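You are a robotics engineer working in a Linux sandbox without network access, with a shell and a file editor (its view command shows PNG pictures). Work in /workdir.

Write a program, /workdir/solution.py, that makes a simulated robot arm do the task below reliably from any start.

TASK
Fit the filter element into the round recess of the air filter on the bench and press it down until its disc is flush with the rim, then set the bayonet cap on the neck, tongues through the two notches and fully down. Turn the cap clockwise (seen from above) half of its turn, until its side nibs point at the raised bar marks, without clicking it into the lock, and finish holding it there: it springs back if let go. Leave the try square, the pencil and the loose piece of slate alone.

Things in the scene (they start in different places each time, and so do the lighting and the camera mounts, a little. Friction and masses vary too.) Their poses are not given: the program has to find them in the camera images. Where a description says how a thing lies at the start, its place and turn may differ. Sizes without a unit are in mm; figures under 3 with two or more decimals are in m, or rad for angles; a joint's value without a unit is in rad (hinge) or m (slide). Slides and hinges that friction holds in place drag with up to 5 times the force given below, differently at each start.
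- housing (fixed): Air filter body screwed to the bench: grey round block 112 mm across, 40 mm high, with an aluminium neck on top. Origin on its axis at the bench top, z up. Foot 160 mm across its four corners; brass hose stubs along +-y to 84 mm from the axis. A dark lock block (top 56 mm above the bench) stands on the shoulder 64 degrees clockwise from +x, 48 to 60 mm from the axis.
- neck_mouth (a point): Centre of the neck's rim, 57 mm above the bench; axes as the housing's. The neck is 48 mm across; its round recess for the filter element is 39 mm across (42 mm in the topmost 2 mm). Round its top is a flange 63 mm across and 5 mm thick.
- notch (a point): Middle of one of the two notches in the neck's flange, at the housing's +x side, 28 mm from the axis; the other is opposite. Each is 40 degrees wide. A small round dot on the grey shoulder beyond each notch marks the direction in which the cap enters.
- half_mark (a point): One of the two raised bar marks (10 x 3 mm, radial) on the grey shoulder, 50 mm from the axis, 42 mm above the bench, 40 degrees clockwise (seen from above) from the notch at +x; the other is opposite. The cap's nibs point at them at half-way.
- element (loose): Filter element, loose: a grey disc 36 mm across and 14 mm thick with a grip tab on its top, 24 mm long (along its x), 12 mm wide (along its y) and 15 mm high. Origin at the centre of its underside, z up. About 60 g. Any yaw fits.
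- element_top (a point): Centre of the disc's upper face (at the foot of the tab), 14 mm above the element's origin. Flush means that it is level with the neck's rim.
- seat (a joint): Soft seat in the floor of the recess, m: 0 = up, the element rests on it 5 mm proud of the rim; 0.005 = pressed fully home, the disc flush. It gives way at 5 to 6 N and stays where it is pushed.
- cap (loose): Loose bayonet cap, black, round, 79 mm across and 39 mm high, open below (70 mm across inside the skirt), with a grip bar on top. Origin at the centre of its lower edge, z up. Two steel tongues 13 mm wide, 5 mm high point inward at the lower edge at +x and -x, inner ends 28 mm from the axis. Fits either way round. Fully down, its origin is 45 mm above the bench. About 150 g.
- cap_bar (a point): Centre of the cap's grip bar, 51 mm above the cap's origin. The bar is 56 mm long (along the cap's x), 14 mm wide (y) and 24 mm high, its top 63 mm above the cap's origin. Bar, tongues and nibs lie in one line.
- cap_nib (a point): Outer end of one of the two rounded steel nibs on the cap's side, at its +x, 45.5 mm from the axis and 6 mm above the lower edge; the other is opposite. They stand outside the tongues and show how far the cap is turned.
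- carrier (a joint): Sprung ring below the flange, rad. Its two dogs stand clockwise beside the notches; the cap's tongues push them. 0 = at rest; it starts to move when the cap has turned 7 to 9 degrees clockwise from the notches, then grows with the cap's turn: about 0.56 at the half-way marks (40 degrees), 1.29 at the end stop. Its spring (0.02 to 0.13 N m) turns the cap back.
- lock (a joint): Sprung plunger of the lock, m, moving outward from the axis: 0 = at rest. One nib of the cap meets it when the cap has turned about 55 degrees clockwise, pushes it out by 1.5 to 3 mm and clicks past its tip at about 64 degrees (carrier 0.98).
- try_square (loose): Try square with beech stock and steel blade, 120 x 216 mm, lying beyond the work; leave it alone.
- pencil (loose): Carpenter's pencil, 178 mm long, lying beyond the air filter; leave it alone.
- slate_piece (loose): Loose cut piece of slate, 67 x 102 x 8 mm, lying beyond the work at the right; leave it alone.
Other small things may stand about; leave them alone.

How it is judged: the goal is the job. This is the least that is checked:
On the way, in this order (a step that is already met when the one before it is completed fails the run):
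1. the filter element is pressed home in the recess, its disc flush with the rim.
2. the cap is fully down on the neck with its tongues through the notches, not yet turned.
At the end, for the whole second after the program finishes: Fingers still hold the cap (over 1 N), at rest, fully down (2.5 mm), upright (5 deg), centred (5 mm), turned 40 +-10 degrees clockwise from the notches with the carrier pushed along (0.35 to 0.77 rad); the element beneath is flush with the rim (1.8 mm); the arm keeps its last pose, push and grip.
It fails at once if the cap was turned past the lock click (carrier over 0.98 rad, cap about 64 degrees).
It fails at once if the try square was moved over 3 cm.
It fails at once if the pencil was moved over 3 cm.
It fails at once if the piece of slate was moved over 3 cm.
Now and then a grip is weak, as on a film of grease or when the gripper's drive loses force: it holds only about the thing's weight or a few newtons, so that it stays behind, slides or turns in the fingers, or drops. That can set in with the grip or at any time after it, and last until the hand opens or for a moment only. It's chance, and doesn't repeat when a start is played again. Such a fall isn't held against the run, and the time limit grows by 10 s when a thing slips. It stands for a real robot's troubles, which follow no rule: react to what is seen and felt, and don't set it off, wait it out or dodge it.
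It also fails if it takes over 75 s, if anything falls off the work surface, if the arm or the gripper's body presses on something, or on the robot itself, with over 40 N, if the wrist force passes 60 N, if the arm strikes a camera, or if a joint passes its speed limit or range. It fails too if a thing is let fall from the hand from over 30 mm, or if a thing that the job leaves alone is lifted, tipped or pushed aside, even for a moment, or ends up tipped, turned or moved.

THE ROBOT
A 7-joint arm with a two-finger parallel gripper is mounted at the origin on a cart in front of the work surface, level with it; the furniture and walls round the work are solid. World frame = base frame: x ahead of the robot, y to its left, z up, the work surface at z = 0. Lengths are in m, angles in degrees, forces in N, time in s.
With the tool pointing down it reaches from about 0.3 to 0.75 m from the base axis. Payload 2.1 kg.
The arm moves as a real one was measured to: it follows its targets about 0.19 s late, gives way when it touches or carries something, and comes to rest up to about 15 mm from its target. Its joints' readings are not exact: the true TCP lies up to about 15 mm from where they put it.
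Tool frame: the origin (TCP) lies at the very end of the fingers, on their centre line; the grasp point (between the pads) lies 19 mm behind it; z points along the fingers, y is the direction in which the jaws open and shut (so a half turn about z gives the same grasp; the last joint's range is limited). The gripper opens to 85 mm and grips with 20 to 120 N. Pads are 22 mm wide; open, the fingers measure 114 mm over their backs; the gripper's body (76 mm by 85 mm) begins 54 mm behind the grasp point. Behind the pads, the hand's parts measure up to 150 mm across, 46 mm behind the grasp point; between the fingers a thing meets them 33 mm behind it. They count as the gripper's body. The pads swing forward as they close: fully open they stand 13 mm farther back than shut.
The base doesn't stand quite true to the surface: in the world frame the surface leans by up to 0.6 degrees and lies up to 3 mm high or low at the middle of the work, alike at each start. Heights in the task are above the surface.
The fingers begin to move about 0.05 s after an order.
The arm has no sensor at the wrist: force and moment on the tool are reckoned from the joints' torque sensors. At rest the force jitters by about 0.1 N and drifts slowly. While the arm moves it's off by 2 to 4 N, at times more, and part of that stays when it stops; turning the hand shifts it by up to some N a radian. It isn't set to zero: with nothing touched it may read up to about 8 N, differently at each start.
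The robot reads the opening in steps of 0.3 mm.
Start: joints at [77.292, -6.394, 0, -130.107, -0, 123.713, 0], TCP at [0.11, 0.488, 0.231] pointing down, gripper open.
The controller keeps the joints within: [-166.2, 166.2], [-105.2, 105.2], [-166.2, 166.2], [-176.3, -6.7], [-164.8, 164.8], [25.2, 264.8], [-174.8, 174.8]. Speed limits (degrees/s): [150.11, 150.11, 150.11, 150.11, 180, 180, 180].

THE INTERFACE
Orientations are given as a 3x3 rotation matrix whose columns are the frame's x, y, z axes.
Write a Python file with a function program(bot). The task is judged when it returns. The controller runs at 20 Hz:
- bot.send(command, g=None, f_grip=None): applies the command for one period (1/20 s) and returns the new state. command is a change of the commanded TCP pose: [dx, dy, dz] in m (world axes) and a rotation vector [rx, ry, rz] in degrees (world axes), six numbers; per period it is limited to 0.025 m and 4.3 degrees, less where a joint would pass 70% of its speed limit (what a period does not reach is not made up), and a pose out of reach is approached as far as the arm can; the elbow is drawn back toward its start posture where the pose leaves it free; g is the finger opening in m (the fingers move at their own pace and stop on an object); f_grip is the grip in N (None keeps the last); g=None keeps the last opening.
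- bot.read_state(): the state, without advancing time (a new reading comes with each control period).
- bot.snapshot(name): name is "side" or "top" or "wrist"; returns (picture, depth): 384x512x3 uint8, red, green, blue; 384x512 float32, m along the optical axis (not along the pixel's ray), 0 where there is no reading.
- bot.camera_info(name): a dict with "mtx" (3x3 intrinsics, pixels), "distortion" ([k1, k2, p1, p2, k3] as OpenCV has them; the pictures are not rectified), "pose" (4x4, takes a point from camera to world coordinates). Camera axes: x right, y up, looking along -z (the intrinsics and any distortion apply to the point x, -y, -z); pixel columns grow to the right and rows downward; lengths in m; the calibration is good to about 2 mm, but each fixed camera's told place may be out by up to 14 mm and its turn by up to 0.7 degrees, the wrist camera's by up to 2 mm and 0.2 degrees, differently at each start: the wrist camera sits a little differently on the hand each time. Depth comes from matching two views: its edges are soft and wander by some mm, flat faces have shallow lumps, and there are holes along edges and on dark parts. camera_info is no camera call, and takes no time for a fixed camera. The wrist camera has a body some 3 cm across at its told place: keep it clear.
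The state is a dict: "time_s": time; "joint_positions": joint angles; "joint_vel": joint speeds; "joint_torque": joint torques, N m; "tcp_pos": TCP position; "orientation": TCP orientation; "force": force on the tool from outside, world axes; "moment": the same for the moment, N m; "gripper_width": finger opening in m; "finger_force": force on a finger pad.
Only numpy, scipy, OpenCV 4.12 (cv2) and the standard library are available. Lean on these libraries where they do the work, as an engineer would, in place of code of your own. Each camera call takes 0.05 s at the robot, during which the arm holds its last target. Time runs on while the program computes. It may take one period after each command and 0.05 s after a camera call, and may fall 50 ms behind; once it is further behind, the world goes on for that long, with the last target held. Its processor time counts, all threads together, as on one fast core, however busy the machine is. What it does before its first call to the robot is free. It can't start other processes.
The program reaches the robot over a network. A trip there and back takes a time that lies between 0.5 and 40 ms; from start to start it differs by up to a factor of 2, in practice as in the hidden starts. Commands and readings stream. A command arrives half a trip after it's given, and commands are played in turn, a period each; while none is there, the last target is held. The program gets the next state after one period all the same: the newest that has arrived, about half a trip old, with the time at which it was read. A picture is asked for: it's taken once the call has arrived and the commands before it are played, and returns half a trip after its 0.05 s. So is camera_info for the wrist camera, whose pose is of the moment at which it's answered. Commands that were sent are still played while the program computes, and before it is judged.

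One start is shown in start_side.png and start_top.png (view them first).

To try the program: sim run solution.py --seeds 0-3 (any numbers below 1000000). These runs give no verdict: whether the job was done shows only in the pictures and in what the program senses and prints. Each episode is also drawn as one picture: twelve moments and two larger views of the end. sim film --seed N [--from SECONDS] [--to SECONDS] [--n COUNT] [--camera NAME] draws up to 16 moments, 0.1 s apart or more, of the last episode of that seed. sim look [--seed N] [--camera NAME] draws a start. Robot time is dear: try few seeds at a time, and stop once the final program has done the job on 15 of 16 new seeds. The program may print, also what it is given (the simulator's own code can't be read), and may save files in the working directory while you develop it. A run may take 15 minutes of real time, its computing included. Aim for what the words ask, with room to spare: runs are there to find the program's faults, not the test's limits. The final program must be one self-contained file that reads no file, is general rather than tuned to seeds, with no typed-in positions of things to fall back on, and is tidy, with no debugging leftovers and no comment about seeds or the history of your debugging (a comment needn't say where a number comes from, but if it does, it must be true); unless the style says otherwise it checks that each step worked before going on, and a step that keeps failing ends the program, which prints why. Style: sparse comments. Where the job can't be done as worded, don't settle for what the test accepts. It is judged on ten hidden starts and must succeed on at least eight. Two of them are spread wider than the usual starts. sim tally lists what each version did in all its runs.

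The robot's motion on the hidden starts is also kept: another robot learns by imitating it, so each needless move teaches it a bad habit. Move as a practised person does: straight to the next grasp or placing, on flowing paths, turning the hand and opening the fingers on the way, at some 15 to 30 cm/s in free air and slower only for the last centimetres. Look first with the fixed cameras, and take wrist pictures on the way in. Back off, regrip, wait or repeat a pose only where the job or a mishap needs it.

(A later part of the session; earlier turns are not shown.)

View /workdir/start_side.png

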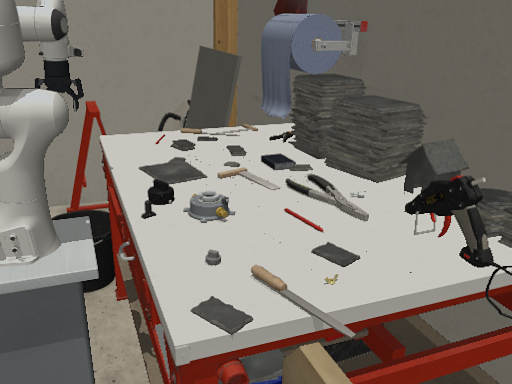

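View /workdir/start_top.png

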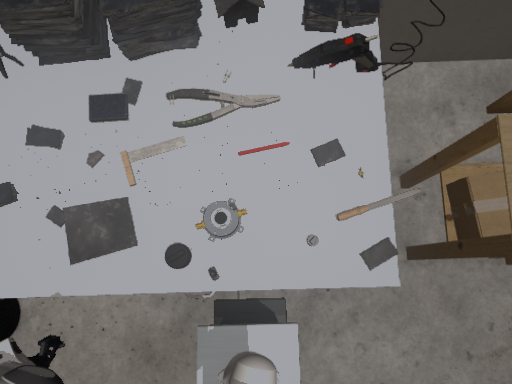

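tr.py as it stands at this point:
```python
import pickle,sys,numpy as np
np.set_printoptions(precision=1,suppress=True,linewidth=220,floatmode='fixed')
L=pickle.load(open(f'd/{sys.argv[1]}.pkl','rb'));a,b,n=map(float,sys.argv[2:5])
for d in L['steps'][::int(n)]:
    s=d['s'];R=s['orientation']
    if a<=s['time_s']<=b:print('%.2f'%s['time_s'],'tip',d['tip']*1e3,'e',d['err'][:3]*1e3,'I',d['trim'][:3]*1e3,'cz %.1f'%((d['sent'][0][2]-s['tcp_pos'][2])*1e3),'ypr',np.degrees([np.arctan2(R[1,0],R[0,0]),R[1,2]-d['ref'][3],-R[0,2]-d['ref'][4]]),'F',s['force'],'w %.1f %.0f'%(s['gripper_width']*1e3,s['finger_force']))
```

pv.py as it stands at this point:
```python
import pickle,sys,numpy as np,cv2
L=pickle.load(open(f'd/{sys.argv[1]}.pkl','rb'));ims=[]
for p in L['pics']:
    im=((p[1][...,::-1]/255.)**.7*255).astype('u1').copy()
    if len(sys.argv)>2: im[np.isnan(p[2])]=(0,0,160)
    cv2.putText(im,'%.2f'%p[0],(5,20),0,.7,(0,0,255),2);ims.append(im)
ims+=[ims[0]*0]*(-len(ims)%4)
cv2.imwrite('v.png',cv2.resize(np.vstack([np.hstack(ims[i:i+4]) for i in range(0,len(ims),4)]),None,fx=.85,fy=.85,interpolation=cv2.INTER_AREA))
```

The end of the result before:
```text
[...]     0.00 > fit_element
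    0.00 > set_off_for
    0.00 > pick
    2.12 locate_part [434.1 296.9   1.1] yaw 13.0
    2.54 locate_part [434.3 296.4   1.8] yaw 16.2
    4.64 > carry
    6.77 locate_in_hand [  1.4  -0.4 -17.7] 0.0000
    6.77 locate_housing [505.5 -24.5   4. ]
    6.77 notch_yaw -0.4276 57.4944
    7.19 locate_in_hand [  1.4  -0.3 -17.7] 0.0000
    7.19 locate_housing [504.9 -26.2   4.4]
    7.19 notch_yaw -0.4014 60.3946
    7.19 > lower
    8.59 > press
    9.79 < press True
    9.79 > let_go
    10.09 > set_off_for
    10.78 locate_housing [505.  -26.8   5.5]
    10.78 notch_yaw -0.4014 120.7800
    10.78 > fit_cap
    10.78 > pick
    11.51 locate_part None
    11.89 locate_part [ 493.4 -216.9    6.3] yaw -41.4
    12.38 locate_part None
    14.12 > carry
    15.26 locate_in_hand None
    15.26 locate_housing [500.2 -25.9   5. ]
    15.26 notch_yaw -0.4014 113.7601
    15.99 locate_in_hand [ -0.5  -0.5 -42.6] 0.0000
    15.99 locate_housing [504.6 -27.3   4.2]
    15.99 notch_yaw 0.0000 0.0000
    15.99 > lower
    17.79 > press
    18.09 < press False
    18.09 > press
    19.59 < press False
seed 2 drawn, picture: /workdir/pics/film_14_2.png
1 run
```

```bash
cd /workdir; python3 tr.py r341419 0 30 2; python3 pv.py r341419 h
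```

View /workdir/pics/film_14_2.png

View /workdir/v.png

```text
0.24 tip [110.4 488.1 232.2] e [0.0 0.0 0.0] I [0.0 0.0 0.0] cz -0.2 ypr [77.3  0.1 -0.0] F [ 0.1 -0.4 -3.3] w 85.4 0
0.34 tip [110.4 488.1 232.2] e [ 0.1 -0.0 -0.0] I [ 0.0 -0.0 -0.0] cz -1.6 ypr [77.3  0.1 -0.0] F [ 0.0 -0.4 -3.4] w 76.6 0
0.44 tip [111.1 488.0 232.2] e [ 0.9 -0.6 -0.4] I [ 0.3 -0.2 -0.1] cz -4.9 ypr [77.2  0.1 -0.0] F [ 0.1  0.2 -2.8] w 62.7 0
0.54 tip [114.4 487.1 232.0] e [ 2.5 -2.2 -1.8] I [ 1.2 -1.0 -0.8] cz -10.7 ypr [76.7  0.1  0.0] F [-0.9 -2.0 -1.5] w 47.9 0
0.64 tip [121.9 483.3 230.0] e [ 3.5 -3.9 -3.5] I [ 2.7 -2.5 -2.2] cz -17.0 ypr [75.3 -0.1  0.1] F [-1.7  0.6 -3.0] w 36.0 0
0.74 tip [134.1 475.9 224.6] e [ 2.9 -3.5 -3.6] I [ 4.1 -4.2 -3.8] cz -19.9 ypr [72.8 -0.5  0.3] F [-1.2 -1.1 -3.1] w 36.0 0
0.84 tip [150.4 466.5 216.4] e [ 0.7 -2.5 -1.7] I [ 4.8 -5.5 -4.8] cz -18.3 ypr [69.6 -0.7  0.5] F [-1.0 -0.6 -2.7] w 36.0 0
0.94 tip [168.3 455.3 207.1] e [-1.5 -1.1  1.2] I [ 4.3 -6.2 -4.6] cz -14.6 ypr [66.0 -0.7  0.7] F [-0.6 -0.5 -2.4] w 36.0 0
1.04 tip [186.2 443.4 198.9] e [-1.9  0.1  3.0] I [ 3.4 -6.2 -3.4] cz -12.4 ypr [62.2 -0.8  0.9] F [-0.3 -1.9 -3.3] w 36.0 0
1.14 tip [204.4 431.5 192.3] e [-0.1  0.3  2.4] I [ 3.1 -6.1 -2.2] cz -14.5 ypr [58.2 -0.7  1.0] F [-1.4 -0.5 -3.6] w 36.0 0
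1.24 tip [224.3 418.9 187.0] e [ 2.3 -0.3 -0.4] I [ 3.9 -6.2 -2.0] cz -21.2 ypr [53.8 -0.5  1.0] F [ 0.5  0.3 -3.6] w 36.0 0
1.34 tip [247.1 404.8 181.3] e [ 3.6 -0.5 -4.4] I [ 5.4 -6.4 -3.5] cz -30.3 ypr [49.0 -0.2  0.9] F [-0.4 -1.4 -3.3] w 36.0 0
1.44 tip [272.7 389.3 172.9] e [ 2.6  0.5 -7.1] I [ 6.7 -6.4 -5.8] cz -34.2 ypr [44.0  0.2  0.8] F [-0.7 -0.5 -3.2] w 36.0 0
1.54 tip [299.2 372.8 161.2] e [-0.3  2.6 -6.4] I [ 6.9 -5.5 -8.0] cz -33.8 ypr [39.1  0.3  0.5] F [-1.1 -2.5 -3.1] w 36.0 0
1.64 tip [323.5 356.7 147.8] e [-2.9  5.2 -3.2] I [ 5.9 -3.5 -9.9] cz -29.3 ypr [34.5  0.1  0.3] F [ 0.7 -2.4 -2.7] w 36.0 0
1.74 tip [343.1 342.4 134.4] e [-2.5  7.2  1.4] I [ 4.6 -1.2 -9.8] cz -19.4 ypr [30.1 -0.2  0.0] F [-0.5 -3.3 -4.0] w 36.0 0
1.84 tip [359.2 331.4 123.9] e [1.3 7.2 5.1] I [ 4.7  1.0 -7.8] cz -10.7 ypr [25.9 -0.4  0.1] F [-0.5 -1.4 -4.6] w 36.0 0
1.94 tip [375.4 322.9 118.3] e [5.1 5.2 5.3] I [ 6.6  3.3 -5.6] cz -8.8 ypr [22.0 -0.6  0.1] F [-2.1 -1.6 -3.6] w 36.0 0
2.04 tip [394.3 316.4 116.6] e [5.0 2.3 1.5] I [ 8.8  4.7 -4.4] cz -13.6 ypr [18.4 -0.5  0.0] F [-1.8 -3.8 -3.9] w 36.0 0
2.22 tip [424.6 305.1 112.4] e [-5.2 -0.3 -4.9] I [ 7.4  4.4 -6.5] cz -22.5 ypr [13.9 -0.3 -0.1] F [-0.7 -1.2 -2.4] w 36.0 0
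2.32 tip [432.1 299.8 106.2] e [-9.4  1.5 -3.9] I [ 5.2  4.9 -8.4] cz -24.8 ypr [12.8 -0.4  0.3] F [-0.6 -1.4 -1.2] w 36.0 0
2.42 tip [434.7 296.8  97.5] e [-7.2  2.4 -0.9] I [ 2.9  5.9 -9.1] cz -23.1 ypr [12.3 -0.6  0.6] F [-0.7 -2.2 -2.0] w 36.0 0
2.59 tip [435.2 299.3  82.1] e [-3.1 -0.4  1.9] I [ 1.1  6.3 -8.6] cz -15.4 ypr [12.6 -0.8  0.5] F [-1.3 -1.8 -2.1] w 36.0 0
2.69 tip [433.6 301.2  75.1] e [-0.8 -3.3  3.8] I [ 0.4  5.1 -7.1] cz -17.1 ypr [13.0 -0.8  0.7] F [-1.3 -1.8 -1.3] w 36.0 0
2.79 tip [433.7 301.2  69.6] e [ 0.5 -4.6  1.7] I [ 0.6  3.1 -6.0] cz -24.5 ypr [13.1 -0.8  0.6] F [-1.0 -1.4 -1.7] w 36.0 0
2.89 tip [434.9 298.8  62.8] e [-0.0 -3.6 -2.8] I [ 0.7  1.3 -6.7] cz -33.8 ypr [13.2 -0.7  0.3] F [-1.7 -0.8 -3.3] w 36.0 0
2.99 tip [436.3 295.1  52.7] e [-1.4 -0.4 -5.8] I [ 0.2  0.7 -8.9] cz -37.1 ypr [14.3 -0.6  0.1] F [-0.4 -2.0 -2.1] w 36.0 0
3.09 tip [436.4 292.3  39.1] e [-2.3  3.0 -4.6] I [ -0.7   1.7 -11.1] cz -31.9 ypr [15.6 -0.7 -0.0] F [-1.2 -2.1 -2.6] w 36.0 0
3.19 tip [434.7 292.2  24.7] e [-1.5  4.5  0.5] I [ -1.5   3.7 -11.5] cz -16.6 ypr [16.4 -0.8 -0.0] F [-1.4 -2.8 -3.3] w 36.0 0
3.29 tip [432.5 296.3  15.4] e [1.3 3.4 7.0] I [-1.4  5.4 -9.5] cz -1.7 ypr [16.8 -0.7 -0.1] F [-0.5 -0.9  2.2] w 36.0 3
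3.39 tip [431.1 301.2  15.0] e [ 2.8 -3.2  6.2] I [-0.3  4.7 -7.3] cz 1.0 ypr [17.1 -0.5 -0.1] F [ 0.6 -1.8 -3.5] w 36.0 0
3.49 tip [432.6 301.1  15.6] e [ 2.8 -5.3  4.4] I [ 1.0  2.5 -5.2] cz 2.0 ypr [16.9 -0.4 -0.2] F [-1.7 -2.5 -1.9] w 36.0 0
3.59 tip [436.1 297.8  16.3] e [ 0.2 -3.2  3.2] I [ 1.5  0.7 -3.6] cz 1.8 ypr [16.4 -0.4 -0.3] F [-0.5 -2.2  1.6] w 36.0 2
3.69 tip [439.5 293.9  16.9] e [-3.7  0.5  2.1] I [ 0.3  0.5 -2.5] cz 1.2 ypr [15.9 -0.4 -0.3] F [-0.9 -2.1 -3.1] w 36.0 0
3.79 tip [440.6 292.2  16.8] e [-6.1  3.9  2.0] I [-2.0  1.9 -1.7] cz 2.1 ypr [15.6 -0.3 -0.3] F [-1.8 -2.0 -1.5] w 36.0 0
3.89 tip [438.7 294.9  16.7] e [-5.6  3.3  2.1] I [-4.2  3.6 -0.8] cz 3.2 ypr [15.9 -0.2 -0.2] F [-0.5 -2.6 -2.0] w 36.0 0
3.99 tip [435.3 299.7  16.6] e [-2.7 -0.9  2.2] I [-5.8  3.7  0.2] cz 4.3 ypr [16.3 -0.1 -0.1] F [-0.4 -1.8 -2.5] w 36.0 0
4.09 tip [432.9 303.1  16.5] e [ 0.5 -5.4  2.2] I [-6.0  1.8  1.2] cz 5.4 ypr [16.5  0.1 -0.0] F [ 0.1 -1.5 -1.9] w 36.0 0
4.19 tip [432.6 302.5  16.6] e [ 1.9 -6.9  2.2] I [-5.2 -0.4  2.2] cz 6.4 ypr [16.4  0.1  0.0] F [-1.8 -1.1 -1.4] w 36.0 0
4.29 tip [434.4 299.1  17.1] e [ 1.1 -4.6  2.0] I [-4.6 -2.6  3.1] cz 6.6 ypr [15.9  0.1  0.0] F [-0.9 -0.9 -3.3] w 36.0 0
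4.39 tip [437.0 295.2  18.1] e [-1.4 -0.7  1.2] I [-4.9 -3.4  3.8] cz 5.6 ypr [15.5  0.1 -0.1] F [ 0.7 -1.2 -2.1] w 36.0 0
4.49 tip [438.2 293.0  19.0] e [-3.6  2.7  0.2] I [-6.3 -2.5  4.0] cz 4.0 ypr [15.4  0.1 -0.1] F [ 0.1 -0.0 -3.3] w 26.5 0
4.59 tip [436.5 294.3  19.5] e [-3.4  3.1 -0.6] I [-7.2 -1.7  3.9] cz 3.2 ypr [15.8  0.1 -0.1] F [-0.7 -3.2  3.3] w 11.6 11
4.69 tip [434.1 297.6   3.3] e [-1.3  0.4 -1.5] I [-7.5 -1.6  3.6] cz 1.4 ypr [16.3  0.2 -0.1] F [-1.4 -2.5 -2.5] w 9.8 71
4.79 tip [432.1 298.7   2.7] e [ 1.4 -2.1 -1.1] I [-7.1 -2.4  3.0] cz 7.1 ypr [16.5  0.2  0.0] F [ 1.4 -1.9 -1.2] w 9.8 72
4.89 tip [432.5 298.2   2.9] e [ 2.2 -2.2  0.7] I [-6.1 -3.4  3.1] cz 18.5 ypr [16.5  0.2  0.0] F [ 0.5 -1.5 -4.1] w 9.8 71
4.99 tip [434.8 296.6   4.6] e [ 1.0 -1.0  5.0] I [-5.5 -4.0  4.8] cz 35.3 ypr [16.3  0.3 -0.2] F [-1.0 -0.3 -5.1] w 9.8 71
5.09 tip [436.8 294.8  11.1] e [-1.7  0.7  9.8] I [-6.0 -3.9  7.0] cz 45.4 ypr [16.2  0.3 -0.2] F [-0.3 -2.6 -6.4] w 9.8 71
5.19 tip [437.1 294.4  24.4] e [-2.8  2.1 11.6] I [-7.2 -3.0  9.3] cz 48.1 ypr [16.2  0.2 -0.1] F [-1.5 -1.8 -4.1] w 9.8 71
5.29 tip [436.3 295.9  42.5] e [-2.2  0.4  8.7] I [-8.3 -2.6 11.5] cz 43.5 ypr [16.2  0.3 -0.0] F [-1.1  0.3 -5.1] w 9.8 71
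5.39 tip [435.7 296.4  61.8] e [-0.5 -4.6  2.6] I [-8.7 -4.0 13.2] cz 30.7 ypr [15.9  0.5 -0.0] F [-2.1 -0.5 -3.4] w 9.8 71
5.49 tip [437.0 291.6  78.6] e [  0.9 -10.1  -5.0] I [-8.4 -6.3 11.9] cz 7.8 ypr [15.3  0.7 -0.1] F [-2.6  0.4 -1.9] w 9.8 71
5.59 tip [441.0 278.1  88.3] e [  0.8 -12.0 -11.4] I [-8.0 -8.5  9.6] cz -4.1 ypr [13.9  0.8 -0.4] F [-1.1  0.2 -3.1] w 9.8 71
5.69 tip [444.5 256.3  88.3] e [ -0.3  -8.5 -12.4] I [ -8.1 -10.8   7.4] cz -6.5 ypr [11.8  0.6 -0.2] F [-1.1 -0.2 -2.8] w 9.8 71
5.79 tip [446.7 230.7  83.6] e [ 1.1 -2.1 -7.9] I [ -7.8 -12.4   5.1] cz -4.0 ypr [9.8 0.0 0.5] F [-2.0 -0.3 -4.4] w 9.8 71
5.89 tip [450.2 204.7  78.8] e [ 3.4  3.2 -2.3] I [ -6.5 -11.5   3.5] cz 1.6 ypr [ 8.3 -0.3  0.9] F [-1.3 -0.3 -3.9] w 9.8 71
5.99 tip [456.1 180.3  75.7] e [3.8 5.5 2.0] I [-4.7 -9.3  3.9] cz 9.1 ypr [ 6.9 -0.4  1.1] F [-2.2 -0.9 -3.9] w 9.8 71
6.09 tip [463.7 158.2  75.6] e [2.8 4.1 3.8] I [-3.3 -7.2  5.5] cz 12.3 ypr [ 5.1 -0.5  1.1] F [-1.0 -1.1 -4.4] w 9.8 71
6.19 tip [471.9 136.3  78.1] e [0.5 0.1 2.4] I [-2.8 -6.7  6.8] cz 9.9 ypr [ 2.9 -0.5  0.8] F [-2.0 -2.5 -3.4] w 9.8 71
6.29 tip [480.0 112.2  81.4] e [-1.8 -3.1 -0.8] I [-3.4 -7.8  6.9] cz 3.7 ypr [ 0.5 -0.4  0.5] F [ 0.7 -2.0 -3.5] w 9.8 71
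6.39 tip [486.3  84.5  83.4] e [-3.5 -2.6 -3.7] I [-4.9 -9.1  5.5] cz -2.3 ypr [-1.7 -0.5  0.3] F [-1.0  0.3 -4.3] w 9.8 71
6.49 tip [489.0  54.9  82.8] e [-2.6  2.3 -4.4] I [-6.2 -8.8  3.5] cz -4.3 ypr [-3.7 -0.6  0.5] F [-0.9 -3.2 -4.6] w 9.8 71
6.59 tip [489.0  29.1  81.4] e [ 1.4  8.3 -3.0] I [-6.1 -6.5  1.9] cz -3.2 ypr [-5.4 -0.8  0.7] F [-2.0 -2.0 -4.5] w 9.8 71
6.69 tip [489.4  11.2  80.9] e [ 6.2 10.4 -2.0] I [-4.1 -4.3  0.9] cz -2.8 ypr [-6.9 -0.8  0.8] F [-1.1 -3.2 -4.8] w 9.8 71
6.87 tip [495.6  -6.1  80.6] e [ 8.9  5.6 -2.1] I [-1.9 -2.0  0.0] cz -4.2 ypr [-8.8 -0.6  0.6] F [-1.9 -0.8 -3.1] w 9.8 71
6.97 tip [499.3 -11.0  80.6] e [ 6.7  3.3 -2.4] I [ 0.4 -0.2 -1.0] cz -5.6 ypr [-9.4 -0.4  0.4] F [-1.8 -1.3 -3.0] w 9.8 71
7.07 tip [502.7 -15.6  79.9] e [ 4.3 -0.2 -2.1] I [ 2.5  0.1 -2.0] cz -5.5 ypr [-9.9 -0.3  0.3] F [-2.8 -1.7 -4.7] w 9.8 71
7.24 tip [506.3 -24.6  77.3] e [0.1 0.3 0.2] I [ 3.2 -0.1 -2.4] cz -1.5 ypr [-10.4  -0.4   0.4] F [-2.9 -1.2 -4.1] w 9.8 71
7.34 tip [506.6 -27.5  76.2] e [-0.9  2.9  1.6] I [ 2.9  0.9 -1.8] cz -0.2 ypr [-10.6  -0.3   0.5] F [-2.3 -0.4 -4.6] w 9.8 71
7.44 tip [506.5 -26.8  76.0] e [-1.0  3.2  1.7] I [ 2.4  2.4 -1.0] cz -1.8 ypr [-10.5  -0.2   0.5] F [-2.1 -0.9 -4.1] w 9.8 71
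7.54 tip [506.6 -23.6  75.8] e [-1.3  0.3  0.4] I [ 1.9  3.0 -0.6] cz -5.8 ypr [-10.2  -0.1   0.5] F [-2.4 -2.6 -4.2] w 9.8 71
7.64 tip [506.5 -21.1  75.4] e [-1.5 -3.6 -1.8] I [ 1.2  1.8 -1.1] cz -10.8 ypr [-10.0   0.0   0.5] F [-2.3 -1.4 -3.7] w 9.8 71
7.74 tip [506.0 -21.8  73.6] e [-1.2 -5.1 -3.7] I [ 0.6 -0.5 -2.6] cz -13.9 ypr [-10.1   0.0   0.6] F [-0.8 -1.0 -3.3] w 9.8 71
7.84 tip [505.4 -25.8  69.7] e [-0.8 -2.6 -3.5] I [ 0.2 -2.0 -4.3] cz -11.9 ypr [-10.5  -0.0   0.6] F [-1.5 -1.6 -3.5] w 9.8 71
7.94 tip [504.5 -30.3  64.8] e [-0.0  2.1 -0.6] I [ 0.1 -1.6 -5.0] cz -5.2 ypr [-10.8  -0.1   0.7] F [-2.1 -2.3 -2.2] w 9.8 71
8.04 tip [503.8 -31.5  61.2] e [0.9 5.3 3.1] I [ 0.4  0.4 -4.0] cz 1.4 ypr [-10.8  -0.2   0.8] F [-0.6 -0.7 -3.9] w 9.8 71
8.14 tip [503.6 -27.9  60.3] e [1.4 4.0 4.7] I [ 1.0  2.5 -2.0] cz 3.3 ypr [-10.5  -0.1   0.9] F [-2.5 -2.0 -3.5] w 9.8 71
8.24 tip [504.1 -22.6  60.2] e [ 1.1 -1.0  3.5] I [ 1.5  2.6 -0.2] cz 0.8 ypr [-9.9  0.0  0.9] F [-3.0 -1.0 -4.0] w 9.8 71
8.34 tip [504.8 -21.4  60.6] e [ 0.5 -5.1  1.2] I [1.8 0.7 0.6] cz -4.3 ypr [-9.8  0.0  0.8] F [-1.5 -1.8 -4.0] w 9.8 71
8.44 tip [504.9 -23.7  60.5] e [ 0.1 -4.0 -1.9] I [ 1.8 -1.3  0.1] cz -10.6 ypr [-10.1   0.1   0.8] F [ 0.6 -0.8 -4.2] w 9.8 71
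8.54 tip [505.3 -27.9  59.3] e [-0.1 -0.4 -4.6] I [ 1.8 -1.9 -1.8] cz -15.8 ypr [-10.5   0.1   0.7] F [-2.4 -2.0 -4.3] w 9.8 71
8.64 tip [505.7 -28.7  57.1] e [-0.7  3.5 -5.2] I [ 1.6 -0.8 -2.9] cz -13.2 ypr [-10.6   0.1   0.6] F [-2.7 -1.1  0.4] w 9.8 72
8.74 tip [506.1 -26.4  53.2] e [-1.0  1.3 -5.4] I [ 1.2  0.1 -2.9] cz -13.3 ypr [-10.4   0.1   0.5] F [-0.6 -2.2 -3.9] w 9.8 71
8.84 tip [506.0 -26.2  51.6] e [-1.1 -0.0 -4.6] I [ 0.7  0.1 -2.9] cz -15.8 ypr [-10.3   0.1   0.6] F [-3.9 -3.8  7.3] w 9.8 73
8.94 tip [506.0 -26.2  51.6] e [-1.1  0.1 -8.1] I [ 0.2  0.1 -2.9] cz -19.7 ypr [-10.4   0.1   0.6] F [-3.9 -2.4  7.7] w 9.8 73
9.04 tip [506.0 -26.2  51.3] e [ -1.1   0.1 -11.8] I [-0.3  0.2 -2.9] cz -23.4 ypr [-10.4   0.2   0.5] F [-4.9 -2.3  8.3] w 9.8 73
9.14 tip [506.0 -26.2  50.5] e [ -1.1   0.0 -15.2] I [-0.8  0.2 -2.9] cz -26.6 ypr [-10.4   0.2   0.3] F [-5.5 -3.6  8.7] w 9.8 73
9.24 tip [506.0 -26.2  49.0] e [ -1.1  -0.0 -18.1] I [-1.3  0.2 -2.9] cz -29.1 ypr [-10.4   0.2   0.1] F [-4.8 -2.6  8.3] w 9.8 73
9.34 tip [506.2 -26.1  47.3] e [ -1.1  -0.0 -20.1] I [-1.8  0.2 -2.9] cz -31.5 ypr [-10.4   0.3  -0.1] F [-9.8 -2.3 17.3] w 9.8 74
9.44 tip [506.1 -26.1  47.3] e [ -1.1  -0.1 -23.5] I [-2.3  0.1 -2.9] cz -35.4 ypr [-10.4   0.3  -0.1] F [-9.7 -1.9 21.4] w 9.8 75
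9.54 tip [506.1 -26.1  47.2] e [ -1.1  -0.1 -27.5] I [-2.8  0.1 -2.9] cz -39.3 ypr [-10.5   0.4  -0.1] F [-11.6  -2.6  24.9] w 9.8 75
9.64 tip [506.1 -26.1  47.2] e [ -1.2  -0.1 -31.4] I [-3.3  0.1 -2.9] cz -43.2 ypr [-10.5   0.4  -0.1] F [-12.0  -2.2  28.3] w 9.8 75
9.74 tip [506.1 -26.1  47.1] e [ -1.2  -0.1 -35.4] I [-3.9  0.0 -2.9] cz -46.2 ypr [-10.5   0.4  -0.3] F [-12.5  -2.0  30.5] w 9.8 76
9.84 tip [506.1 -26.1  47.1] e [ -1.2  -0.1 -39.0] I [-4.4  0.0 -2.9] cz -45.4 ypr [-10.4   0.5  -0.4] F [-13.5  -1.7  32.3] w 9.8 76
9.94 tip [507.1 -25.7  44.6] e [ -1.1  -0.1 -41.5] I [-4.9 -0.1 -2.9] cz -23.2 ypr [-10.4   0.5  -0.8] F [-17.2   4.3  46.5] w 19.2 26
10.04 tip [508.6 -21.6  44.5] e [ -3.2  -2.7 -35.4] I [-6.1 -0.8 -2.9] cz -3.3 ypr [-9.9  0.5 -1.1] F [-1.9  4.8  8.8] w 34.3 5
10.14 tip [507.0 -19.8  62.3] e [ -3.3  -5.9 -21.2] I [-7.7 -2.9 -4.0] cz -5.4 ypr [-9.7  0.5 -1.1] F [-0.6 -0.5  0.6] w 36.0 3
10.24 tip [506.5 -22.3  62.3] e [-3.5 -4.9 -8.3] I [-9.2 -5.1 -6.3] cz -3.4 ypr [-9.9  0.5 -1.1] F [-1.0  2.1  1.4] w 36.0 3
10.34 tip [506.3 -24.1  62.5] e [-2.9 -2.4 -0.3] I [-10.6  -6.4  -7.1] cz 7.0 ypr [-10.2   0.5  -1.1] F [-0.7  3.4  0.9] w 36.0 2
10.44 tip [505.5 -26.7  62.8] e [-2.5 -0.4  5.9] I [-11.7  -6.8  -5.4] cz 22.0 ypr [-10.4   0.5  -1.1] F [-0.1 -1.1 -3.8] w 36.0 0
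10.54 tip [502.5 -30.4  65.0] e [-0.5  3.0 12.5] I [-12.3  -5.9  -3.1] cz 30.0 ypr [-10.5   0.3  -0.6] F [-1.4 -1.7 -4.2] w 36.0 0
10.64 tip [500.9 -32.7  72.9] e [ 2.0  4.7 15.4] I [-11.6  -3.8  -0.9] cz 29.5 ypr [-10.5   0.3  -0.4] F [-1.0 -1.1 -4.5] w 36.0 0
10.82 tip [500.6 -38.0  93.1] e [ 2.4 -3.9  7.5] I [-10.5  -3.9   1.4] cz 12.8 ypr [-12.1   0.5  -0.6] F [-3.4 -2.2 -3.5] w 36.0 0
10.93 tip [500.6 -45.3 100.4] e [ 1.8 -5.4  0.9] I [-9.6 -6.1  2.5] cz 2.8 ypr [-13.4   0.5  -0.9] F [-1.8 -1.0 -4.0] w 36.0 0
11.03 tip [500.0 -60.2 103.4] e [ 1.5 -6.9 -3.0] I [-8.9 -8.4  1.5] cz -4.6 ypr [-15.5   0.4  -1.0] F [-2.6 -0.7 -2.2] w 36.0 0
11.12 tip [497.1 -83.3 103.4] e [ 2.0 -4.5 -3.8] I [ -8.2 -10.5  -0.2] cz -7.0 ypr [-18.4   0.2  -1.0] F [-2.2  0.1 -2.2] w 36.0 0
11.22 tip [ 493.0 -110.5  102.1] e [ 4.8  0.6 -2.9] I [ -6.3 -10.9  -1.7] cz -6.4 ypr [-21.9  -0.0  -0.8] F [-3.2 -2.0 -2.1] w 36.0 0
11.32 tip [ 490.5 -137.4  100.8] e [ 7.2  6.0 -1.4] I [-4.1 -9.0 -2.5] cz -4.5 ypr [-25.4  -0.4  -0.7] F [-2.0 -2.3 -3.6] w 36.0 0
11.43 tip [ 491.0 -159.4  100.1] e [ 7.0  8.6 -0.4] I [-1.8 -6.7 -2.7] cz -3.1 ypr [-28.7  -0.7  -0.8] F [-3.1 -1.2 -3.6] w 36.0 0
11.61 tip [ 494.9 -185.7   99.6] e [1.8 6.7 0.3] I [-0.7 -4.5 -2.6] cz -1.9 ypr [-33.2  -0.9  -0.9] F [-2.6 -1.5 -2.8] w 36.0 0
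11.71 tip [ 496.1 -192.7   99.2] e [-0.6  5.3  0.6] I [-0.7 -2.2 -2.4] cz -1.0 ypr [-34.6  -0.9  -0.9] F [-1.4 -2.0 -2.4] w 36.0 0
11.81 tip [ 495.8 -198.4   98.9] e [-1.6  1.5  1.0] I [-1.4 -1.1 -2.0] cz -0.0 ypr [-35.7  -0.8  -0.9] F [-1.0 -0.8 -2.4] w 36.0 0
11.99 tip [ 492.8 -206.7   99.1] e [0.5 1.1 1.0] I [-1.3 -0.8 -1.5] cz -0.1 ypr [-37.0  -0.8  -0.8] F [-1.4 -0.7 -2.0] w 36.0 0
12.09 tip [ 492.2 -208.9   99.4] e [1.6 2.3 0.7] I [-0.7  0.1 -1.1] cz -3.7 ypr [-37.4  -0.7  -0.9] F [-2.2 -1.3 -4.2] w 36.0 0
12.19 tip [ 492.9 -210.0   99.9] e [ 1.4  1.7 -0.8] I [-0.0  1.0 -1.3] cz -11.9 ypr [-38.1  -0.7  -0.9] F [-1.8 -0.8 -2.6] w 36.0 0
12.29 tip [ 493.3 -211.0   98.5] e [ 0.4 -0.4 -3.7] I [ 0.3  1.0 -2.6] cz -22.7 ypr [-39.4  -0.7  -0.8] F [-1.0 -0.8 -2.2] w 36.0 0
12.47 tip [ 489.1 -214.3   86.6] e [ 2.8 -2.2 -4.7] I [ 1.2  0.0 -4.8] cz -23.3 ypr [-41.4  -0.4   0.3] F [-2.3 -1.1 -3.7] w 36.0 0
12.57 tip [ 488.3 -216.5   79.0] e [ 5.2 -1.0 -2.1] I [ 3.3 -0.6 -5.9] cz -23.6 ypr [-41.7  -0.4   0.6] F [-3.3 -0.6 -3.5] w 36.0 0
12.68 tip [ 490.1 -218.0   70.8] e [ 4.4  0.7 -1.5] I [ 5.4 -0.4 -6.6] cz -23.1 ypr [-41.9  -0.4   0.6] F [-3.7 -1.8 -1.7] w 36.0 0
12.78 tip [ 493.1 -217.8   62.1] e [ 1.9  1.3 -1.0] I [ 6.6  0.1 -7.1] cz -19.8 ypr [-41.7  -0.4   0.7] F [-2.4  0.8 -2.4] w 36.0 0
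12.88 tip [ 495.5 -216.3   53.6] e [-1.1  0.2  0.4] I [ 6.4  0.4 -7.2] cz -12.1 ypr [-41.5  -0.4   0.8] F [-2.5  0.2 -3.3] w 36.0 0
12.97 tip [ 495.8 -215.0   46.5] e [-2.5 -1.4  3.1] I [ 5.4 -0.1 -6.1] cz -1.5 ypr [-41.3  -0.4   0.9] F [-2.7  0.1 -3.7] w 36.0 1
13.07 tip [ 496.8 -215.8   46.9] e [-3.3 -1.7  3.4] I [ 4.1 -0.9 -4.3] cz 0.2 ypr [-41.4  -0.4   0.7] F [-1.6 -1.0 -3.6] w 36.0 0
13.18 tip [ 495.8 -218.1   46.9] e [-3.0 -0.0  2.1] I [ 2.6 -1.1 -3.3] cz 0.1 ypr [-41.7  -0.4   0.7] F [-3.0 -1.0 -2.3] w 36.0 0
13.28 tip [ 494.8 -220.3   46.8] e [-1.8  2.5  1.7] I [ 1.7 -0.3 -2.5] cz 0.6 ypr [-41.9  -0.3   0.7] F [-2.4 -0.3 -2.9] w 36.0 0
13.38 tip [ 494.7 -220.3   46.7] e [-1.2  3.7  1.7] I [ 1.1  1.3 -1.7] cz 1.5 ypr [-42.0  -0.2   0.7] F [-2.1 -1.8 -2.5] w 36.0 0
13.47 tip [ 495.6 -217.9   46.5] e [-1.7  2.5  1.8] I [ 0.4  2.7 -0.9] cz 2.5 ypr [-41.8  -0.1   0.6] F [-3.4 -0.9 -3.1] w 36.0 0
13.57 tip [ 496.9 -214.8   46.4] e [-2.9 -0.6  1.9] I [-0.8  2.8 -0.1] cz 3.6 ypr [-41.5  -0.0   0.6] F [-2.2 -1.2 -3.4] w 36.0 0
13.68 tip [ 497.4 -213.7   46.3] e [-3.9 -3.0  2.0] I [-2.4  1.7  0.8] cz 4.6 ypr [-41.4   0.0   0.6] F [ 0.4  0.1 -3.7] w 36.0 0
13.78 tip [ 496.3 -215.3   46.4] e [-3.6 -2.6  2.0] I [-4.2  0.4  1.7] cz 5.4 ypr [-41.6   0.1   0.6] F [-0.8 -0.5 -4.2] w 36.0 0
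13.88 tip [ 494.2 -218.4   46.8] e [-1.9 -0.0  1.8] I [-5.2  0.0  2.5] cz 5.6 ypr [-42.0   0.1   0.6] F [-1.9 -0.5 -3.4] w 36.0 0
13.97 tip [ 492.5 -220.5   47.5] e [0.1 2.8 1.2] I [-5.4  1.0  3.2] cz 5.0 ypr [-42.1   0.2   0.5] F [-2.4 -0.4 -4.4] w 33.5 0
14.07 tip [ 492.7 -219.5   48.5] e [1.1 3.6 0.4] I [-5.0  2.6  3.4] cz 3.6 ypr [-41.8   0.2   0.4] F [-2.5 -1.0 -3.5] w 18.9 0
14.18 tip [ 493.9 -216.1    7.3] e [ 0.3  0.9 -0.5] I [-4.9  2.8  3.3] cz 2.5 ypr [-41.4   0.3   0.3] F [-0.3 -1.4 -4.9] w 12.6 70
14.28 tip [ 494.2 -213.2    6.8] e [-0.8 -2.7 -0.5] I [-5.2  2.0  3.0] cz 8.0 ypr [-41.2   0.4   0.4] F [-2.6 -1.8 -4.0] w 12.6 70
14.38 tip [ 494.1 -213.6    7.0] e [-0.9 -3.7  1.2] I [-5.6  0.4  3.2] cz 19.7 ypr [-41.2   0.4   0.4] F [-2.0 -1.1 -5.0] w 12.6 70
14.47 tip [ 493.8 -216.4    8.4] e [-0.5 -2.2  5.7] I [-5.9 -0.9  5.0] cz 36.9 ypr [-41.4   0.3   0.2] F [-1.7 -1.3 -6.4] w 12.6 70
14.57 tip [ 494.3 -220.1   14.8] e [-0.9  1.6 10.9] I [-6.2 -0.6  7.3] cz 47.9 ypr [-41.6   0.1  -0.0] F [-2.4  0.6 -6.0] w 12.6 70
14.68 tip [ 493.6 -221.1   27.7] e [-0.5  4.1 13.3] I [-6.5  1.0  9.5] cz 52.1 ypr [-41.5   0.1  -0.0] F [-3.0 -2.5 -7.1] w 12.6 70
14.78 tip [ 493.7 -218.4   45.9] e [-0.1  4.2 11.4] I [-6.5  3.0 11.8] cz 49.2 ypr [-41.1   0.2  -0.1] F [-3.2 -0.7 -5.6] w 12.6 70
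14.88 tip [ 495.0 -211.6   65.9] e [-0.6  3.2  6.0] I [-6.7  4.5 14.0] cz 40.6 ypr [-40.3   0.4  -0.3] F [-1.7 -2.0 -5.1] w 12.6 70
14.97 tip [ 497.0 -201.4   84.7] e [-1.8  2.9 -1.2] I [-7.4  5.8 14.3] cz 20.9 ypr [-39.3   0.5  -0.4] F [-3.7 -1.8 -4.5] w 12.6 70
15.07 tip [ 499.6 -187.4   98.8] e [-3.3  4.0 -8.8] I [-8.7  7.5 12.1] cz 1.3 ypr [-38.2   0.5  -0.6] F [-2.2 -3.1 -3.6] w 12.6 70
15.18 tip [ 500.6 -167.7  103.2] e [ -4.8   4.6 -13.3] I [-10.7   9.5   9.8] cz -5.3 ypr [-36.6   0.6  -0.8] F [-2.6 -3.5 -2.5] w 12.6 70
15.36 tip [ 492.7 -120.7   94.8] e [ 2.9 -6.5 -5.4] I [-10.0   8.3   7.6] cz 0.8 ypr [-32.9   1.0   0.6] F [-2.9  1.8 -5.6] w 12.6 70
15.46 tip [ 490.4 -104.5   91.7] e [  8.0 -13.0  -0.5] I [-7.8  6.0  6.9] cz 7.4 ypr [-31.3   1.1   1.1] F [-3.4 -0.5 -3.8] w 12.6 70
15.56 tip [492.4 -92.8  91.4] e [ 8.6 -6.8  1.2] I [-5.5  3.8  7.4] cz 9.6 ypr [-29.9   1.0   1.1] F [-3.1 -2.7 -5.1] w 12.6 70
15.66 tip [495.2 -78.3  91.9] e [6.6 1.1 1.0] I [-3.3  3.5  7.9] cz 9.3 ypr [-28.1   1.0   1.1] F [-1.5 -1.8 -5.3] w 12.6 70
15.76 tip [498.3 -60.3  92.9] e [3.9 4.3 0.2] I [-1.3  5.2  8.0] cz 7.9 ypr [-26.1   1.0   0.9] F [-1.7 -0.7 -5.3] w 12.6 70
15.86 tip [500.8 -39.9  93.6] e [ 0.9  1.1 -0.8] I [-0.6  6.3  7.8] cz 6.0 ypr [-24.2   1.0   0.8] F [-1.5 -1.7 -4.0] w 12.6 70
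16.04 tip [501.5 -15.8  93.2] e [ -1.9 -12.5  -1.3] I [-1.1  4.6  7.3] cz 4.5 ypr [-22.5   0.9   0.8] F [-2.5  0.1 -4.3] w 12.6 70
16.14 tip [501.4 -15.9  93.2] e [ -2.1 -13.1  -1.3] I [-2.0  2.3  6.7] cz 1.4 ypr [-22.6   0.9   0.8] F [-2.2 -0.8 -5.2] w 12.6 70
16.24 tip [500.7 -19.8  92.8] e [-1.3 -9.5 -1.9] I [-2.7  0.1  5.9] cz -4.0 ypr [-23.0   0.8   1.0] F [-1.0 -1.8 -6.3] w 12.6 70
16.34 tip [499.4 -24.4  91.8] e [ 1.2 -4.7 -3.4] I [-2.5 -2.1  4.6] cz -11.4 ypr [-23.4   0.7   1.1] F [-2.7 -1.2 -4.9] w 12.6 70
16.44 tip [499.6 -28.1  89.6] e [ 3.6 -0.7 -6.0] I [-1.1 -2.9  2.4] cz -18.5 ypr [-23.7   0.5   1.0] F [-0.9  0.3 -4.4] w 12.6 70
16.54 tip [501.4 -29.8  84.5] e [ 3.5  2.0 -7.5] I [ 0.6 -2.2  0.1] cz -20.3 ypr [-23.7   0.4   0.8] F [-1.5 -1.6 -2.8] w 12.6 70
16.64 tip [503.4 -29.5  76.4] e [ 1.8  2.4 -5.9] I [ 1.6 -1.1 -2.1] cz -17.3 ypr [-23.5   0.4   0.7] F [-1.8 -2.5 -5.2] w 12.6 70
16.74 tip [504.4 -28.3  67.6] e [ 0.4  1.7 -1.7] I [ 1.9 -0.2 -3.4] cz -7.2 ypr [-23.3   0.5   0.7] F [-3.3 -2.7 -5.3] w 12.6 70
16.84 tip [504.3 -26.5  60.4] e [0.1 0.1 3.8] I [ 2.0  0.0 -2.3] cz 5.8 ypr [-23.0   0.5   0.9] F [-2.1 -1.2 -5.6] w 12.6 70
16.94 tip [503.5 -25.4  57.8] e [ 0.8 -1.5  7.6] I [ 2.2 -0.5 -0.1] cz 10.4 ypr [-22.9   0.6   1.1] F [-2.5 -2.1 -4.4] w 12.6 70
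17.04 tip [504.3 -25.6  58.8] e [ 0.8 -1.9  6.9] I [ 2.7 -1.4  2.2] cz 9.2 ypr [-23.0   0.6   1.0] F [-2.8 -1.9 -6.1] w 12.6 70
17.14 tip [505.7 -26.8  60.2] e [-0.4 -1.2  4.2] I [ 2.6 -2.0  4.3] cz 5.8 ypr [-23.0   0.5   0.8] F [-3.3 -0.8 -5.9] w 12.6 70
17.24 tip [506.3 -28.3  60.7] e [-1.6  0.3  0.9] I [ 2.0 -2.1  5.0] cz -0.6 ypr [-23.1   0.5   0.8] F [-2.1 -1.3 -5.5] w 12.6 70
17.34 tip [506.2 -29.1  60.7] e [-1.6  1.6 -2.2] I [ 1.3 -1.5  4.4] cz -7.6 ypr [-23.1   0.5   0.8] F [-2.4 -0.7 -5.0] w 12.6 70
17.44 tip [505.2 -28.6  59.6] e [-1.1  1.8 -5.2] I [ 0.7 -0.7  2.4] cz -13.8 ypr [-23.1   0.5   0.8] F [-1.8 -1.7 -6.6] w 12.6 70
17.54 tip [504.2 -27.0  55.8] e [-0.1  0.6 -6.3] I [ 0.5 -0.3  0.1] cz -14.3 ypr [-22.9   0.5   0.8] F [-2.7 -0.6 -4.3] w 12.6 70
17.64 tip [503.2 -25.4  49.8] e [ 0.9 -1.2 -4.1] I [ 0.8 -0.6 -1.9] cz -10.2 ypr [-22.7   0.6   0.8] F [-2.3 -0.9 -5.5] w 12.6 70
17.74 tip [504.7 -25.4  49.5] e [ 0.3 -2.0 -2.8] I [ 1.2 -1.5 -3.0] cz -9.7 ypr [-22.7   0.5   0.5] F [-3.8 -0.0  2.1] w 12.6 71
17.84 tip [505.2 -26.1  49.5] e [-0.4 -1.6 -3.6] I [ 1.1 -2.3 -3.7] cz -8.3 ypr [-22.7   0.5   0.4] F [-3.0 -0.1  1.4] w 12.6 71
17.94 tip [505.5 -27.0  49.5] e [-0.8 -0.7 -4.1] I [ 0.8 -2.7 -3.7] cz -9.0 ypr [-22.8   0.5   0.4] F [-2.5 -0.1 -0.5] w 12.6 71
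18.04 tip [505.6 -27.9  49.6] e [-1.0  0.2 -4.6] I [ 0.3 -2.7 -3.7] cz -10.0 ypr [-22.9   0.5   0.3] F [-1.4 -0.5  0.6] w 12.6 71
18.14 tip [505.6 -28.0  49.5] e [-1.0  0.7 -5.2] I [-0.1 -2.4 -3.7] cz -10.8 ypr [-22.9   0.5   0.3] F [-1.8 -0.5  1.8] w 12.6 71
18.24 tip [505.6 -28.0  49.5] e [-1.0  0.7 -6.0] I [-0.6 -2.1 -3.7] cz -11.3 ypr [-22.9   0.4   0.3] F [-1.7 -0.1  2.7] w 12.6 71
18.34 tip [505.7 -28.1  49.5] e [-1.0  0.7 -6.8] I [-1.0 -1.8 -3.7] cz -11.5 ypr [-23.1   0.4   0.3] F [-1.5 -0.2  2.4] w 12.6 71
18.44 tip [506.0 -28.7  49.5] e [-1.3  1.0 -7.3] I [-1.6 -1.4 -3.7] cz -11.8 ypr [-24.6   0.4   0.3] F [-3.1 -1.3  2.5] w 12.6 71
18.54 tip [506.2 -29.9  49.5] e [-1.6  2.0 -7.7] I [-2.3 -0.6 -3.7] cz -12.2 ypr [-28.0   0.3   0.2] F [-1.7 -1.5  0.8] w 12.6 71
18.64 tip [506.1 -30.2  49.4] e [-1.6  3.1 -8.0] I [-3.0  0.7 -3.7] cz -12.9 ypr [-32.8   0.2   0.2] F [-2.6 -2.9  4.7] w 12.6 71
18.74 tip [506.1 -30.1  49.4] e [-1.5  3.0 -8.4] I [-3.7  2.1 -3.7] cz -12.4 ypr [-38.3   0.2   0.2] F [-4.2 -1.3  6.4] w 12.6 72
18.84 tip [506.0 -29.9  49.4] e [-1.5  3.0 -8.8] I [-4.4  3.4 -3.7] cz -11.3 ypr [-44.0   0.1   0.2] F [-4.2 -3.1  7.8] w 12.6 72
18.94 tip [505.3 -29.3  49.5] e [-1.1  2.6 -8.5] I [-4.9  4.7 -3.7] cz -10.1 ypr [-49.5   0.0   0.3] F [-6.0 -3.1  7.0] w 12.6 72
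19.04 tip [504.2 -28.5  49.6] e [-0.2  2.0 -7.7] I [-5.1  5.7 -3.7] cz -9.2 ypr [-54.6  -0.0   0.3] F [-5.7 -4.2  7.2] w 12.6 72
19.14 tip [503.2 -27.2  49.6] e [ 0.9  1.0 -6.8] I [-4.8  6.3 -3.7] cz -8.3 ypr [-58.8  -0.0   0.3] F [-5.0 -2.3  5.4] w 12.6 72
19.24 tip [502.8 -26.2  49.6] e [ 1.6 -0.2 -5.8] I [-4.2  6.3 -3.7] cz -7.8 ypr [-61.7  -0.1   0.4] F [-5.8 -2.2  5.9] w 12.6 72
19.34 tip [502.9 -25.7  49.6] e [ 1.7 -0.9 -4.9] I [-3.4  5.9 -3.7] cz -7.1 ypr [-63.1  -0.1   0.3] F [-4.1  0.2  2.0] w 12.6 71
19.44 tip [503.1 -24.8  49.7] e [ 1.6 -1.9 -4.2] I [-2.7  5.2 -3.7] cz -7.3 ypr [-63.4  -0.1   0.3] F [-1.4 -1.0  0.7] w 12.6 71
19.54 tip [503.1 -24.9  49.7] e [ 1.4 -2.0 -3.7] I [-2.0  4.4 -3.7] cz -8.2 ypr [-63.4  -0.1   0.3] F [-2.0 -0.9  0.0] w 12.6 71
```

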